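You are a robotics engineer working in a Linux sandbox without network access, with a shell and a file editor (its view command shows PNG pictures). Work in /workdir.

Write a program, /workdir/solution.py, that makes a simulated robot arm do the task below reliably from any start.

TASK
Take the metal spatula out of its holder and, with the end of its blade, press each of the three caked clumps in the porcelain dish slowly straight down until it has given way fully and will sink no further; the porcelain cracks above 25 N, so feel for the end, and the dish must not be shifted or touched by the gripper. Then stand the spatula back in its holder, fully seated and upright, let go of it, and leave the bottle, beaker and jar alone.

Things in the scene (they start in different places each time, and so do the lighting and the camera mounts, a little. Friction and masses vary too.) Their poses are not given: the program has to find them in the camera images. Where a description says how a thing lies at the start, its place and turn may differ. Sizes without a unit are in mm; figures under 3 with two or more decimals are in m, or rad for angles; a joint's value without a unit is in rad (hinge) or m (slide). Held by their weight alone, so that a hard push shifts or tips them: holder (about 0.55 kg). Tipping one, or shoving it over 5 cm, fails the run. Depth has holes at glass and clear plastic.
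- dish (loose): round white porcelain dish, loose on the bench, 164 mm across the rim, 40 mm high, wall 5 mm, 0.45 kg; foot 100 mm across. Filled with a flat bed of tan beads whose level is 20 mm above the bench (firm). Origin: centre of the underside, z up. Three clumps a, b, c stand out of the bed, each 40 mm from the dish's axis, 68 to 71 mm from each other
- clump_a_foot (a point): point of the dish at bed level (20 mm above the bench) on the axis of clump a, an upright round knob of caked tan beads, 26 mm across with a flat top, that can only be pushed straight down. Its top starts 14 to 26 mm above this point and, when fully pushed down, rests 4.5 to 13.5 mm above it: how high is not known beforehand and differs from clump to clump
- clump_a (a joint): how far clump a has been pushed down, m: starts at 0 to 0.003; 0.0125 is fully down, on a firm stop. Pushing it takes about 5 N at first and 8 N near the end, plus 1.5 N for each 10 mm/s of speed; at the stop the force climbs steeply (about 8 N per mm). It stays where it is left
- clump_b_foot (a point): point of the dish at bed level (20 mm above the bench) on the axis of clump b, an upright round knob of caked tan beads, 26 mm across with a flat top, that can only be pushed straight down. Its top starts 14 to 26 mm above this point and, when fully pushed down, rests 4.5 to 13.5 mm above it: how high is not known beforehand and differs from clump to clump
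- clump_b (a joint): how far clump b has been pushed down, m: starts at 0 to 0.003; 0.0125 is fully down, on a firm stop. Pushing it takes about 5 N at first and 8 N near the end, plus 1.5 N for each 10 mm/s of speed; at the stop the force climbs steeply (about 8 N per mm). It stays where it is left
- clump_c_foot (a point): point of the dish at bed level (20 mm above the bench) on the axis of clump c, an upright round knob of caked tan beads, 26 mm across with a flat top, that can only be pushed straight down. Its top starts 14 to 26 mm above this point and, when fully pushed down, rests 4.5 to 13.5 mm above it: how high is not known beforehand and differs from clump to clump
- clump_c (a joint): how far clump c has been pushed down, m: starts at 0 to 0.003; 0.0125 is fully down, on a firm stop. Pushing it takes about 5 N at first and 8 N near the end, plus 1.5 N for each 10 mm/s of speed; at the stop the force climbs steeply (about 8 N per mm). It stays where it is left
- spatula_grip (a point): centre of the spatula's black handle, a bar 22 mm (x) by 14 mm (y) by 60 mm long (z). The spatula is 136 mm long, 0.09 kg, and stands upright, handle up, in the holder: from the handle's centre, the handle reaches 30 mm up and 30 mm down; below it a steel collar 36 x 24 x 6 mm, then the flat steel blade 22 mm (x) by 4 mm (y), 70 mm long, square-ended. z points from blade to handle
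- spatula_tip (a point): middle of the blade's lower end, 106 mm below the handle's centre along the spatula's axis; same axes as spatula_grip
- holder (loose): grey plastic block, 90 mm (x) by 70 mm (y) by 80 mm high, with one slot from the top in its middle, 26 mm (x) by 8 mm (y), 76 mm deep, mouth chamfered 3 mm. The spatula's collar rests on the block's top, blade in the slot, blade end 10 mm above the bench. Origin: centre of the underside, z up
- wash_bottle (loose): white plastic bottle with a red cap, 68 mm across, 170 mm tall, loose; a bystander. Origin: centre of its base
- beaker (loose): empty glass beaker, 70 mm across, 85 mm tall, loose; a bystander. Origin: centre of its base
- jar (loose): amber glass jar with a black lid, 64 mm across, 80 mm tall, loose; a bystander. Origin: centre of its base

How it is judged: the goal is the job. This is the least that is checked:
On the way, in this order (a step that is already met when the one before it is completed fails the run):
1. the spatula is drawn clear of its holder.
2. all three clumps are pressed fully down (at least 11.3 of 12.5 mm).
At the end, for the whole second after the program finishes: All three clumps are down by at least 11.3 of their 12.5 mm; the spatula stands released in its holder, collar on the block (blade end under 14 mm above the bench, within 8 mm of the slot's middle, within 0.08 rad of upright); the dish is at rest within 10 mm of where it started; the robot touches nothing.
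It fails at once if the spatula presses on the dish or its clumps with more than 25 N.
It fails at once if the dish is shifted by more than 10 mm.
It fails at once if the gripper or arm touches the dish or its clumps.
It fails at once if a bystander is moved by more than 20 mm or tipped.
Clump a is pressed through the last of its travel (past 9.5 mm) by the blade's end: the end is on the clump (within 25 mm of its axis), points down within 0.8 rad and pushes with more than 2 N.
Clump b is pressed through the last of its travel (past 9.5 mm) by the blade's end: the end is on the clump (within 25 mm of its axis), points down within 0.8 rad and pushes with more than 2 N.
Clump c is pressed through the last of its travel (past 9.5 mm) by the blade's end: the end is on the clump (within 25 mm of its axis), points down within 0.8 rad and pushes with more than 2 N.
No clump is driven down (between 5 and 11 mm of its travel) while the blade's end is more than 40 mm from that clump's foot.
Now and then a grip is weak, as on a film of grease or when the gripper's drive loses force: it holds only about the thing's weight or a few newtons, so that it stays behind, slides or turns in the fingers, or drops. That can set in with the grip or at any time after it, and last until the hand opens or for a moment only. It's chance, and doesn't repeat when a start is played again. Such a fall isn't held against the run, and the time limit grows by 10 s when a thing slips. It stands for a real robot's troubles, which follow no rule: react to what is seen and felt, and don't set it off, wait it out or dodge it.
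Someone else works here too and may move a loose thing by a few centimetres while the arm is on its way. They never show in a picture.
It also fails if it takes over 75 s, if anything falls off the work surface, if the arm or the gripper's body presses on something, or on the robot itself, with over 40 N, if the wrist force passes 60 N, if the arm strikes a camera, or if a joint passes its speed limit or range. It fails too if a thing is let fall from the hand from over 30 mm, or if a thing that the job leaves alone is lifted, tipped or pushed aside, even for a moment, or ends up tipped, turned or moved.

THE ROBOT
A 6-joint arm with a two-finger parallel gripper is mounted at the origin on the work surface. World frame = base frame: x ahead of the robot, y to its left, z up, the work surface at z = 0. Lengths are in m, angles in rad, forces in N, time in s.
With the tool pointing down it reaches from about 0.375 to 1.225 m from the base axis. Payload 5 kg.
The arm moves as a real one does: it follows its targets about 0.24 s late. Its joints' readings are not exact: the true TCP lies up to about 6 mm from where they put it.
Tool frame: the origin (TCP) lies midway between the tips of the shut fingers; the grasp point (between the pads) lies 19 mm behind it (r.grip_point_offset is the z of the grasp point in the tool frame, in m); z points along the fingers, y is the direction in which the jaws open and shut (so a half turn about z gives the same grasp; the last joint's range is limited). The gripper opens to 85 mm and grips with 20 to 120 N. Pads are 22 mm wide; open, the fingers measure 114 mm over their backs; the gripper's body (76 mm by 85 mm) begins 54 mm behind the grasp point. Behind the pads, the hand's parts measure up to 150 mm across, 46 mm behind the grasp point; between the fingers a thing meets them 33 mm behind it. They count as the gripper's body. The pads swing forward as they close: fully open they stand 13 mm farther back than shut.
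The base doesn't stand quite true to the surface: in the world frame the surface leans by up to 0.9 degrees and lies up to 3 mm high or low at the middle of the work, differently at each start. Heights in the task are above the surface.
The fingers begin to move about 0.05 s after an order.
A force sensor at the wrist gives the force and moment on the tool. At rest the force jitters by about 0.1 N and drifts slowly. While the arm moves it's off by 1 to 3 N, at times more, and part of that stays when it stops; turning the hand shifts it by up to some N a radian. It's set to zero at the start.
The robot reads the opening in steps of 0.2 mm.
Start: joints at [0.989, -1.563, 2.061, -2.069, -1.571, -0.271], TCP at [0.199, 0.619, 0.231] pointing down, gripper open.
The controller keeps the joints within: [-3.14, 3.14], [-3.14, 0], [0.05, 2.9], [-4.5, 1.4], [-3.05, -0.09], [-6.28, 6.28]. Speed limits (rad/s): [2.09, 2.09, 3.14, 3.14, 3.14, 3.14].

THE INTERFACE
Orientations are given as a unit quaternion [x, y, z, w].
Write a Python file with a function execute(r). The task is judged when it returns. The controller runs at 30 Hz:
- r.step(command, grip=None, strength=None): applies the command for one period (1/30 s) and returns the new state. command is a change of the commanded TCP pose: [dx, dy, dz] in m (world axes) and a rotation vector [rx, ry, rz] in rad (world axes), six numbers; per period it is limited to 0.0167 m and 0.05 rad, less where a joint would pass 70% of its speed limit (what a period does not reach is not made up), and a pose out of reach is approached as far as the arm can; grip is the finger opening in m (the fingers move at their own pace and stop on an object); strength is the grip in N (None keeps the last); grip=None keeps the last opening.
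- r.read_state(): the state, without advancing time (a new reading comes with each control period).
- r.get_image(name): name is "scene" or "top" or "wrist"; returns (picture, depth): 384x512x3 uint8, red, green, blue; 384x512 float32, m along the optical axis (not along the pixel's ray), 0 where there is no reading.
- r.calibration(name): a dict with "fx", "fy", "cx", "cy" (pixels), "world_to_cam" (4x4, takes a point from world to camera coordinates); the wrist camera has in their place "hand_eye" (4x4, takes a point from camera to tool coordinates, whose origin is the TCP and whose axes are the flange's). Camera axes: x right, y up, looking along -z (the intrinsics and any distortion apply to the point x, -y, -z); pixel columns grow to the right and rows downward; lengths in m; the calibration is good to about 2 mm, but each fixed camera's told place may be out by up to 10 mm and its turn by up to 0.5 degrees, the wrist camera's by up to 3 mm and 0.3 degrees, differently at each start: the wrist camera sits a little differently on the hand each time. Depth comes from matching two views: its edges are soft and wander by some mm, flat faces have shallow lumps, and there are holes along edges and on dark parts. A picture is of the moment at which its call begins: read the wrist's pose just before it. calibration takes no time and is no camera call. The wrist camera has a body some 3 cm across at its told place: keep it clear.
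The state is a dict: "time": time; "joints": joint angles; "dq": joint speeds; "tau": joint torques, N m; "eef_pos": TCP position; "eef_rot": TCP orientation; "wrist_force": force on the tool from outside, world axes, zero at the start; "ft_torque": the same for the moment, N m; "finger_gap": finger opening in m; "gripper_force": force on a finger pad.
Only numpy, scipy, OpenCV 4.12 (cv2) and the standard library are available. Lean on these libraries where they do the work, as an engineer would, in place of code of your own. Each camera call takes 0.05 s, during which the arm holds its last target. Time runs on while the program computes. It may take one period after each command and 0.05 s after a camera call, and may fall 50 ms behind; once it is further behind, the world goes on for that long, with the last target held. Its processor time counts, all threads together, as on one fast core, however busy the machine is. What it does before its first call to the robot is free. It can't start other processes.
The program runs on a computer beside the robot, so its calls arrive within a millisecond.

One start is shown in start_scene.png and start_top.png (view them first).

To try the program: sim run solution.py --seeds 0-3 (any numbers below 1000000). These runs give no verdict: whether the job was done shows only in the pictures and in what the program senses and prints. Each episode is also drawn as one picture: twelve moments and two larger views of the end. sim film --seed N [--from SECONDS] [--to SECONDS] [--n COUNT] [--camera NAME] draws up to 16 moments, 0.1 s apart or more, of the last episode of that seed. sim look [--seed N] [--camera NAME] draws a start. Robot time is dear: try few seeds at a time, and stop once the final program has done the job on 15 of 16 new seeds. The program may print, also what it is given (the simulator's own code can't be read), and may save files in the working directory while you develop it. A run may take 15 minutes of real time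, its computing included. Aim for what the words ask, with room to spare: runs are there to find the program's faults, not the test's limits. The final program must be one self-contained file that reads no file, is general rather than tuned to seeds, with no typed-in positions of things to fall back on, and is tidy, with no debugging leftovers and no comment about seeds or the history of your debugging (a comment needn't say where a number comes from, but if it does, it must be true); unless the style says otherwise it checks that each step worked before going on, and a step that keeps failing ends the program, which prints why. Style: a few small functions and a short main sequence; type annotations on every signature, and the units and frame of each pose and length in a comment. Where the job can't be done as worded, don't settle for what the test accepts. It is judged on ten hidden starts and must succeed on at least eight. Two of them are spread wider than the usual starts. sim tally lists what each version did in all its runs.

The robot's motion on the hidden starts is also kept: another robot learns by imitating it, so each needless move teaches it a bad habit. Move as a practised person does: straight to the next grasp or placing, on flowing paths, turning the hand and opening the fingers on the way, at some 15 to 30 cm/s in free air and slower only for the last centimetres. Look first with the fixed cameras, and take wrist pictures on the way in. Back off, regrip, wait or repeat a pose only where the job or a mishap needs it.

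```bash
cd /workdir; ls -la; sim --help; nproc; python3 -V
```

View /workdir/start_scene.png

View /workdir/start_top.png

```text
total 516
drwxr-xr-x  3 agent agent   4096 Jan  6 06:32 .
drwxr-xr-x 23 root  root    4096 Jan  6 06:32 ..
drwxr-xr-x  2 agent agent   4096 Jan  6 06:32 pics
-rw-r--r--  1 agent agent 263540 Jan  1  1970 start_scene.png
-rw-r--r--  1 agent agent 246433 Jan  1  1970 start_top.png
usage: sim [-h] {run,look,film,tally} ...

positional arguments:
  {run,look,film,tally}

options:
  -h, --help            show this help message and exit
4
Python 3.13.15
```

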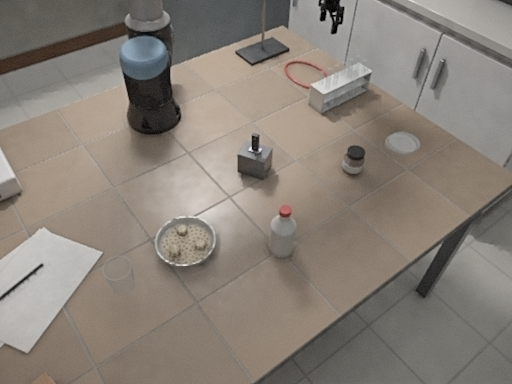

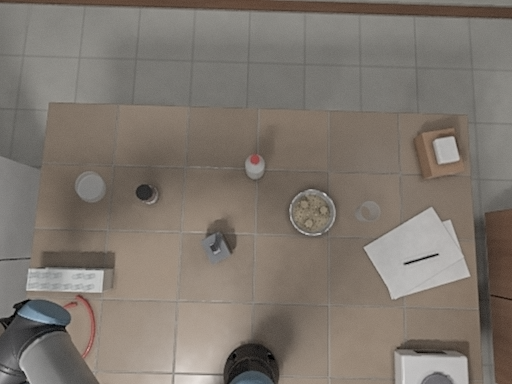

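```bash
cd /workdir; for c in run look film tally; do sim $c --help; done; ls pics; sim tally
```

```bash
cd /workdir; for s in 1 2 3 4 5 6; do sim look --seed $s --camera top; done; sim look --seed 1 --camera wrist; ls pics; python3 -c "import matplotlib; print(matplotlib.__version__)"; python3 -c "import cv2,scipy;print(cv2.__version__,scipy.__version__)"
```

```text
usage: sim run [-h] [--seeds SEEDS] [--film] program

positional arguments:
  program

options:
  -h, --help     show this help message and exit
  --seeds SEEDS
  --film
usage: sim look [-h] [--seed SEED] [--camera CAMERA]

options:
  -h, --help       show this help message and exit
  --seed SEED
  --camera CAMERA
usage: sim film [-h] [--seed SEED] [--from START] [--to STOP] [--n N]
                [--camera CAMERA]

options:
  -h, --help       show this help message and exit
  --seed SEED
  --from START
  --to STOP
  --n N
  --camera CAMERA
usage: sim tally [-h] [program]

positional arguments:
  program

options:
  -h, --help  show this help message and exit
no runs yet
```

```text
picture: /workdir/pics/look_1.png
picture: /workdir/pics/look_2.png
picture: /workdir/pics/look_3.png
picture: /workdir/pics/look_4.png
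picture: /workdir/pics/look_5.png
picture: /workdir/pics/look_6.png
picture: /workdir/pics/look_7.png
look_1.png
look_2.png
look_3.png
look_4.png
look_5.png
look_6.png
look_7.png
4.12.0 1.16.1
Traceback (most recent call last):
  File "<string>", line 1, in <module>
    import matplotlib; print(matplotlib.__version__)
    ^^^^^^^^^^^^^^^^^
ModuleNotFoundError: No module named 'matplotlib'
```

```bash
cd /workdir; python3 -c "
import cv2,numpy as np
im=[cv2.imread(f'pics/look_{i}.png') for i in range(1,8)]
print([i.shape for i in im])
im=[cv2.resize(i,(512,384)) for i in im]+[np.zeros((384,512,3),np.uint8)]*2
cv2.imwrite('m.png',np.vstack([np.hstack(im[i:i+3]) for i in (0,3,6)]))"
```

View /workdir/m.png

```text
[(384, 512, 3), (384, 512, 3), (384, 512, 3), (384, 512, 3), (384, 512, 3), (384, 512, 3), (384, 512, 3)]
```

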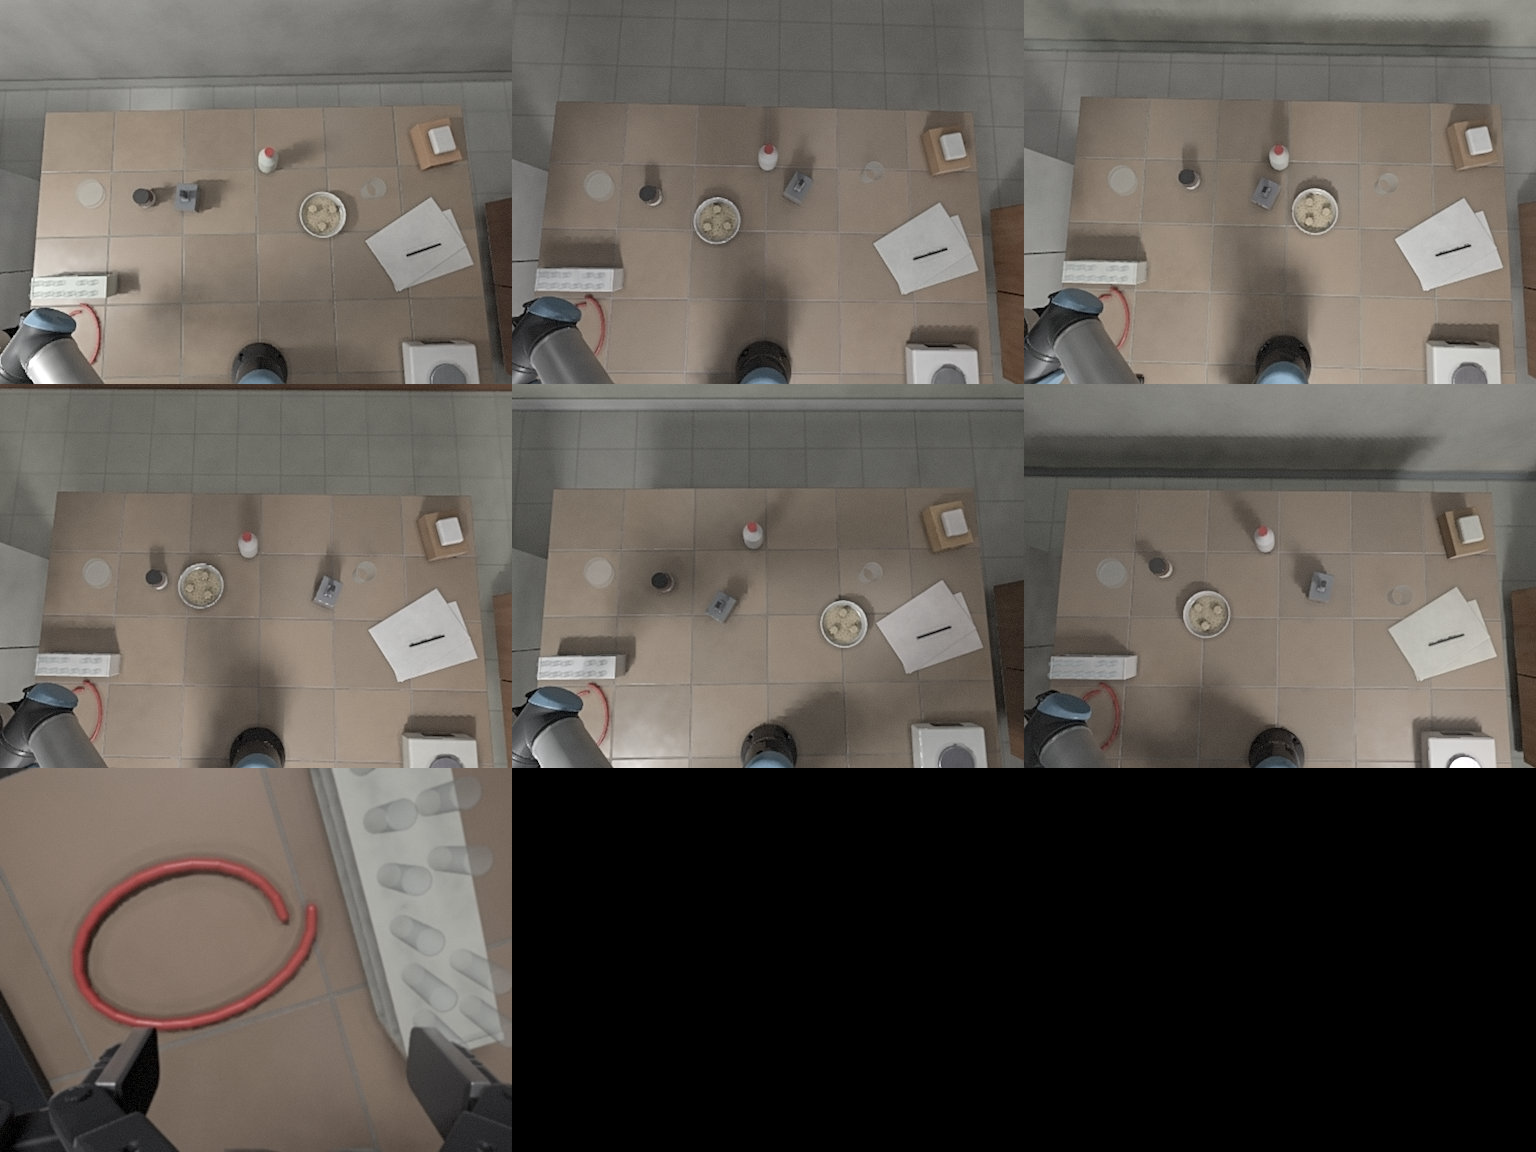

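```bash
cd /workdir; mkdir -p data; cat > grab.py <<'E'
import pickle,time,os,numpy as np
def execute(r):
    d={'s':r.read_state()}
    for n in ('scene','top','wrist'):
        d[n]=(r.calibration(n),)+tuple(r.get_image(n))
    d['top2']=(r.calibration('top'),)+tuple(r.get_image('top'))
    k=len([f for f in os.listdir('data') if f.startswith('g')])
    pickle.dump(d,open(f'data/g{time.time_ns()}.pk','wb'))
    np.set_printoptions(precision=4,suppress=True)
    print(d['s'],[d[n][0] for n in ('scene','top','wrist')],r.grip_point_offset,[a for a in dir(r) if a[0]!='_'])
E
sim run grab.py --seeds 0-5 | cut -c1-400| head -70; ls data
```

```text
seed 0: ran (1.5 s)
  peaks (forces smoothed over 0.04 s; joint_speed as a share of its limit): {'wrist_N': 0.02, 'joint_speed': 0.0}
  printed:
    {'time': 0.0, 'joints': array([ 0.989 , -1.5633,  2.0612, -2.0688, -1.5708, -0.271 ]), 'dq': array([ 0.0006, -0.0003, -0.0013,  0.0001, -0.0012,  0.0002]), 'tau': array([  0.0163, -42.3135, -41.21  ,  -4.0906,   0.0031,   0.0015]), 'eef_pos': array([0.1988, 0.6189, 0.2313]), 'eef_rot': array([ 0.808 ,  0.5891,  0.    , -0.    ]), 'wrist_force': array([0., 0., 0.]), 'ft_torque': array([-0.    ,
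           [-0.606 ,  0.4552,  0.6524,  0.2829],
           [ 0.5139, -0.402 ,  0.7578, -1.5937],
           [ 0.    ,  0.    ,  0.    ,  1.    ]])}, {'fx': 342.4878900261202, 'fy': 342.4878900261202, 'cx': 257.971193760641, 'cy': 196.96560092282903, 'world_to_cam': array([[-0.0102, -0.9999, -0.0068, -0.0081],
           [ 0.9895, -0.011 ,  0.1439, -0.5964],
           [-0.144 , -0.0052,  0.9896, -1.1535],
           [ 0.    ,  0.    ,  0.    ,  1.    ]])}, {'fx': 415.06652574697915, 'fy': 415.06652574697915, 'cx': 257.4914637464235, 'cy': 191.66641247835867, 'hand_eye': array([[-0.0007,  0.9645,  0.2639,  0.0658],
           [ 1.    ,  0.0007,  0.0002, -0.0107],
           [ 0.    ,  0.2639, -0.9646, -0.1429],
           [ 0.    ,  0.    ,  0.    ,  1.    ]])}] -0.0187 ['IKError', 'calibration', 'get_image', 'grip_point_offset', 'read_state', 'step']
seed 1: ran (1.5 s)
  peaks (forces smoothed over 0.04 s; joint_speed as a share of its limit): {'wrist_N': 0.03, 'joint_speed': 0.0}
  printed:
    {'time': 0.0, 'joints': array([ 0.989 , -1.5633,  2.0612, -2.0688, -1.5708, -0.271 ]), 'dq': array([-0.0001,  0.0001, -0.001 ,  0.0002,  0.0002,  0.0006]), 'tau': array([ -0.6799, -41.2485, -41.5292,  -4.1194,  -0.0024,   0.0041]), 'eef_pos': array([0.1988, 0.6189, 0.2313]), 'eef_rot': array([ 0.808 ,  0.5891,  0.    , -0.    ]), 'wrist_force': array([0., 0., 0.]), 'ft_torque': array([0.0047, 
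           [-0.5762,  0.4598,  0.6757,  0.2725],
           [ 0.5279, -0.4218,  0.7372, -1.5768],
           [ 0.    ,  0.    ,  0.    ,  1.    ]])}, {'fx': 342.4878900261202, 'fy': 342.4878900261202, 'cx': 257.971193760641, 'cy': 196.96560092282903, 'world_to_cam': array([[-0.0199, -0.9998, -0.0054,  0.0176],
           [ 0.9898, -0.0205,  0.141 , -0.5878],
           [-0.1411, -0.0025,  0.99  , -1.1732],
           [ 0.    ,  0.    ,  0.    ,  1.    ]])}, {'fx': 415.06652574697915, 'fy': 415.06652574697915, 'cx': 257.4914637464235, 'cy': 191.66641247835867, 'hand_eye': array([[-0.0007,  0.9645,  0.2639,  0.0658],
           [ 1.    ,  0.0007,  0.0002, -0.0107],
           [ 0.    ,  0.2639, -0.9646, -0.1429],
           [ 0.    ,  0.    ,  0.    ,  1.    ]])}] -0.0187 ['IKError', 'calibration', 'get_image', 'grip_point_offset', 'read_state', 'step']
seed 2: ran (1.5 s)
  peaks (forces smoothed over 0.04 s; joint_speed as a share of its limit): {'wrist_N': 0.03, 'joint_speed': 0.0}
  printed:
    {'time': 0.0, 'joints': array([ 0.989 , -1.5633,  2.0612, -2.0688, -1.5708, -0.271 ]), 'dq': array([-0.0001, -0.0002,  0.0004,  0.0006,  0.0004, -0.0006]), 'tau': array([  0.1815, -42.5687, -41.1335,  -4.0835,   0.0061,  -0.0031]), 'eef_pos': array([0.1988, 0.6189, 0.2313]), 'eef_rot': array([ 0.808 ,  0.5891,  0.    , -0.    ]), 'wrist_force': array([0., 0., 0.]), 'ft_torque': array([-0.0001,
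           [-0.6048,  0.4596,  0.6503,  0.3048],
           [ 0.5197, -0.391 ,  0.7597, -1.5864],
           [ 0.    ,  0.    ,  0.    ,  1.    ]])}, {'fx': 342.4878900261202, 'fy': 342.4878900261202, 'cx': 257.971193760641, 'cy': 196.96560092282903, 'world_to_cam': array([[ 0.0138, -0.9998,  0.0157, -0.0217],
           [ 0.9881,  0.016 ,  0.1529, -0.5993],
           [-0.1531,  0.0134,  0.9881, -1.1734],
           [ 0.    ,  0.    ,  0.    ,  1.    ]])}, {'fx': 415.06652574697915, 'fy': 415.06652574697915, 'cx': 257.4914637464235, 'cy': 191.66641247835867, 'hand_eye': array([[-0.0007,  0.9645,  0.2639,  0.0658],
           [ 1.    ,  0.0007,  0.0002, -0.0107],
           [ 0.    ,  0.2639, -0.9646, -0.1429],
           [ 0.    ,  0.    ,  0.    ,  1.    ]])}] -0.0187 ['IKError', 'calibration', 'get_image', 'grip_point_offset', 'read_state', 'step']
seed 3: ran (1.5 s)
  peaks (forces smoothed over 0.04 s; joint_speed as a share of its limit): {'wrist_N': 0.03, 'joint_speed': 0.0}
  printed:
    {'time': 0.0, 'joints': array([ 0.989 , -1.5633,  2.0612, -2.0688, -1.5708, -0.271 ]), 'dq': array([-0.0004,  0.0005, -0.0004,  0.0012, -0.0005, -0.0005]), 'tau': array([  0.8028, -42.6971, -41.0939,  -4.0746,   0.036 ,  -0.0006]), 'eef_pos': array([0.1988, 0.6189, 0.2313]), 'eef_rot': array([ 0.808 ,  0.5891,  0.    , -0.    ]), 'wrist_force': array([0., 0., 0.]), 'ft_torque': array([-0.0037,
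           [-0.6158,  0.4599,  0.6397,  0.3188],
           [ 0.5067, -0.3906,  0.7686, -1.5847],
           [ 0.    ,  0.    ,  0.    ,  1.    ]])}, {'fx': 342.4878900261202, 'fy': 342.4878900261202, 'cx': 257.971193760641, 'cy': 196.96560092282903, 'world_to_cam': array([[ 0.0235, -0.9997, -0.0091, -0.0036],
           [ 0.9908,  0.0221,  0.1336, -0.5729],
           [-0.1334, -0.0122,  0.991 , -1.1817],
           [ 0.    ,  0.    ,  0.    ,  1.    ]])}, {'fx': 415.06652574697915, 'fy': 415.06652574697915, 'cx': 257.4914637464235, 'cy': 191.66641247835867, 'hand_eye': array([[-0.0007,  0.9645,  0.2639,  0.0658],
           [ 1.    ,  0.0007,  0.0002, -0.0107],
           [ 0.    ,  0.2639, -0.9646, -0.1429],
           [ 0.    ,  0.    ,  0.    ,  1.    ]])}] -0.0187 ['IKError', 'calibration', 'get_image', 'grip_point_offset', 'read_state', 'step']
seed 4: ran (1.5 s)
  peaks (forces smoothed over 0.04 s; joint_speed as a share of its limit): {'wrist_N': 0.04, 'joint_speed': 0.0}
  printed:
    {'time': 0.0, 'joints': array([ 0.989 , -1.5633,  2.0612, -2.0688, -1.5708, -0.271 ]), 'dq': array([-0.0001,  0.0002, -0.0008, -0.    , -0.0008, -0.0002]), 'tau': array([ -0.5011, -41.2913, -41.5223,  -4.1177,  -0.003 ,  -0.0024]), 'eef_pos': array([0.1988, 0.6189, 0.2313]), 'eef_rot': array([ 0.808 ,  0.5891,  0.    , -0.    ]), 'wrist_force': array([0., 0., 0.]), 'ft_torque': array([ 0.0007,
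           [-0.5888,  0.4526,  0.6697,  0.253 ],
           [ 0.5446, -0.3901,  0.7425, -1.6005],
           [ 0.    ,  0.    ,  0.    ,  1.    ]])}, {'fx': 342.4878900261202, 'fy': 342.4878900261202, 'cx': 257.971193760641, 'cy': 196.96560092282903, 'world_to_cam': array([[ 0.0091, -0.9999, -0.0119,  0.0023],
           [ 0.9892,  0.0073,  0.1466, -0.5925],
           [-0.1465, -0.0131,  0.9891, -1.1746],
           [ 0.    ,  0.    ,  0.    ,  1.    ]])}, {'fx': 415.06652574697915, 'fy': 415.06652574697915, 'cx': 257.4914637464235, 'cy': 191.66641247835867, 'hand_eye': array([[-0.0007,  0.9645,  0.2639,  0.0658],
           [ 1.    ,  0.0007,  0.0002, -0.0107],
           [ 0.    ,  0.2639, -0.9646, -0.1429],
           [ 0.    ,  0.    ,  0.    ,  1.    ]])}] -0.0187 ['IKError', 'calibration', 'get_image', 'grip_point_offset', 'read_state', 'step']
seed 5: ran (1.5 s)
  peaks (forces smoothed over 0.04 s; joint_speed as a share of its limit): {'wrist_N': 0.02, 'joint_speed': 0.0}
  printed:
    {'time': 0.0, 'joints': array([ 0.989 , -1.5633,  2.0612, -2.0688, -1.5708, -0.271 ]), 'dq': array([ 0.0002,  0.0007,  0.0005, -0.0012,  0.0017,  0.    ]), 'tau': array([  0.036 , -42.6133, -41.1276,  -4.0787,  -0.0069,   0.0022]), 'eef_pos': array([0.1988, 0.6189, 0.2313]), 'eef_rot': array([ 0.808 ,  0.5891,  0.    , -0.    ]), 'wrist_force': array([0., 0., 0.]), 'ft_torque': array([-0.0055,
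           [-0.607 ,  0.4458,  0.6579,  0.2994],
g1799217281392417365.pk
g1799217281674640365.pk
g1799217281963794623.pk
g1799217283496021110.pk
g1799217294021960084.pk
g1799217294146858521.pk
```

```bash
cd /workdir; cat > v.py <<'E'
import pickle,glob,cv2,numpy as np
from scipy.spatial.transform import Rotation as R
def cloud(c,d,T):
    v,u=np.mgrid[:384,:512]
    P=np.stack([(u-c['cx'])/c['fx']*d,-(v-c['cy'])/c['fy']*d,-d],-1)
    return P@T[:3,:3].T+T[:3,3]
rows=[]
for f in sorted(glob.glob('data/g*'))[:3]:
    D=pickle.load(open(f,'rb'))
    row=[]
    for n in('top','scene'):
        c,im,d=D[n];T=np.linalg.inv(c['world_to_cam']);P=cloud(c,d,T)
        print(n,T[:3,3],c.keys())
        h=cv2.applyColorMap(np.clip((P[...,2]+.02)/.16*255,0,255).astype('u1'),cv2.COLORMAP_TURBO);h[d==0]=0
        sl=np.s_[120:290,110:400] if n=='top' else np.s_[120:290,100:390]
        row.append(np.hstack([cv2.resize(x[sl],None,fx=3,fy=3,interpolation=0) for x in(im[...,::-1],h)]))
    rows.append(np.vstack(row))
cv2.imwrite('m.png',rows[0]);cv2.imwrite('m2.png',rows[1])
print(D['s'])
E
python3 v.py
```

View /workdir/m.png

```text
top [0.41282314 0.00360646 1.2513864 ] dict_keys(['fx', 'fy', 'cx', 'cy', 'world_to_cam'])
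scene [ 1.21782037 -0.48412449  1.00609913] dict_keys(['fx', 'fy', 'cx', 'cy', 'world_to_cam'])
top [ 0.41008109 -0.00531226  1.24761799] dict_keys(['fx', 'fy', 'cx', 'cy', 'world_to_cam'])
scene [ 1.20591308 -0.49254842  1.01652359] dict_keys(['fx', 'fy', 'cx', 'cy', 'world_to_cam'])
top [0.41664047 0.00261427 1.24448995] dict_keys(['fx', 'fy', 'cx', 'cy', 'world_to_cam'])
scene [ 1.21917603 -0.50245194  0.97836059] dict_keys(['fx', 'fy', 'cx', 'cy', 'world_to_cam'])
{'time': 0.0, 'joints': array([ 0.9890003 , -1.5632992 ,  2.06120019, -2.06880105, -1.57079816,
       -0.27099938]), 'dq': array([-1.42442654e-04,  7.74457009e-05, -9.93479272e-04,  1.59706707e-04,
        1.96737988e-04,  6.14364285e-04]), 'tau': array([-6.79939489e-01, -4.12484532e+01, -4.15291525e+01, -4.11942839e+00,
       -2.36565326e-03,  4.10329663e-03]), 'eef_pos': array([0.19879458, 0.61887548, 0.23134566]), 'eef_rot': array([ 8.08027601e-01,  5.89144629e-01,  4.88817579e-05, -1.73640286e-05]), 'wrist_force': array([0., 0., 0.]), 'ft_torque': array([0.00469671, 0.00313096, 0.00176977]), 'gripper_force': 0.0, 'finger_gap': 0.085408}
```

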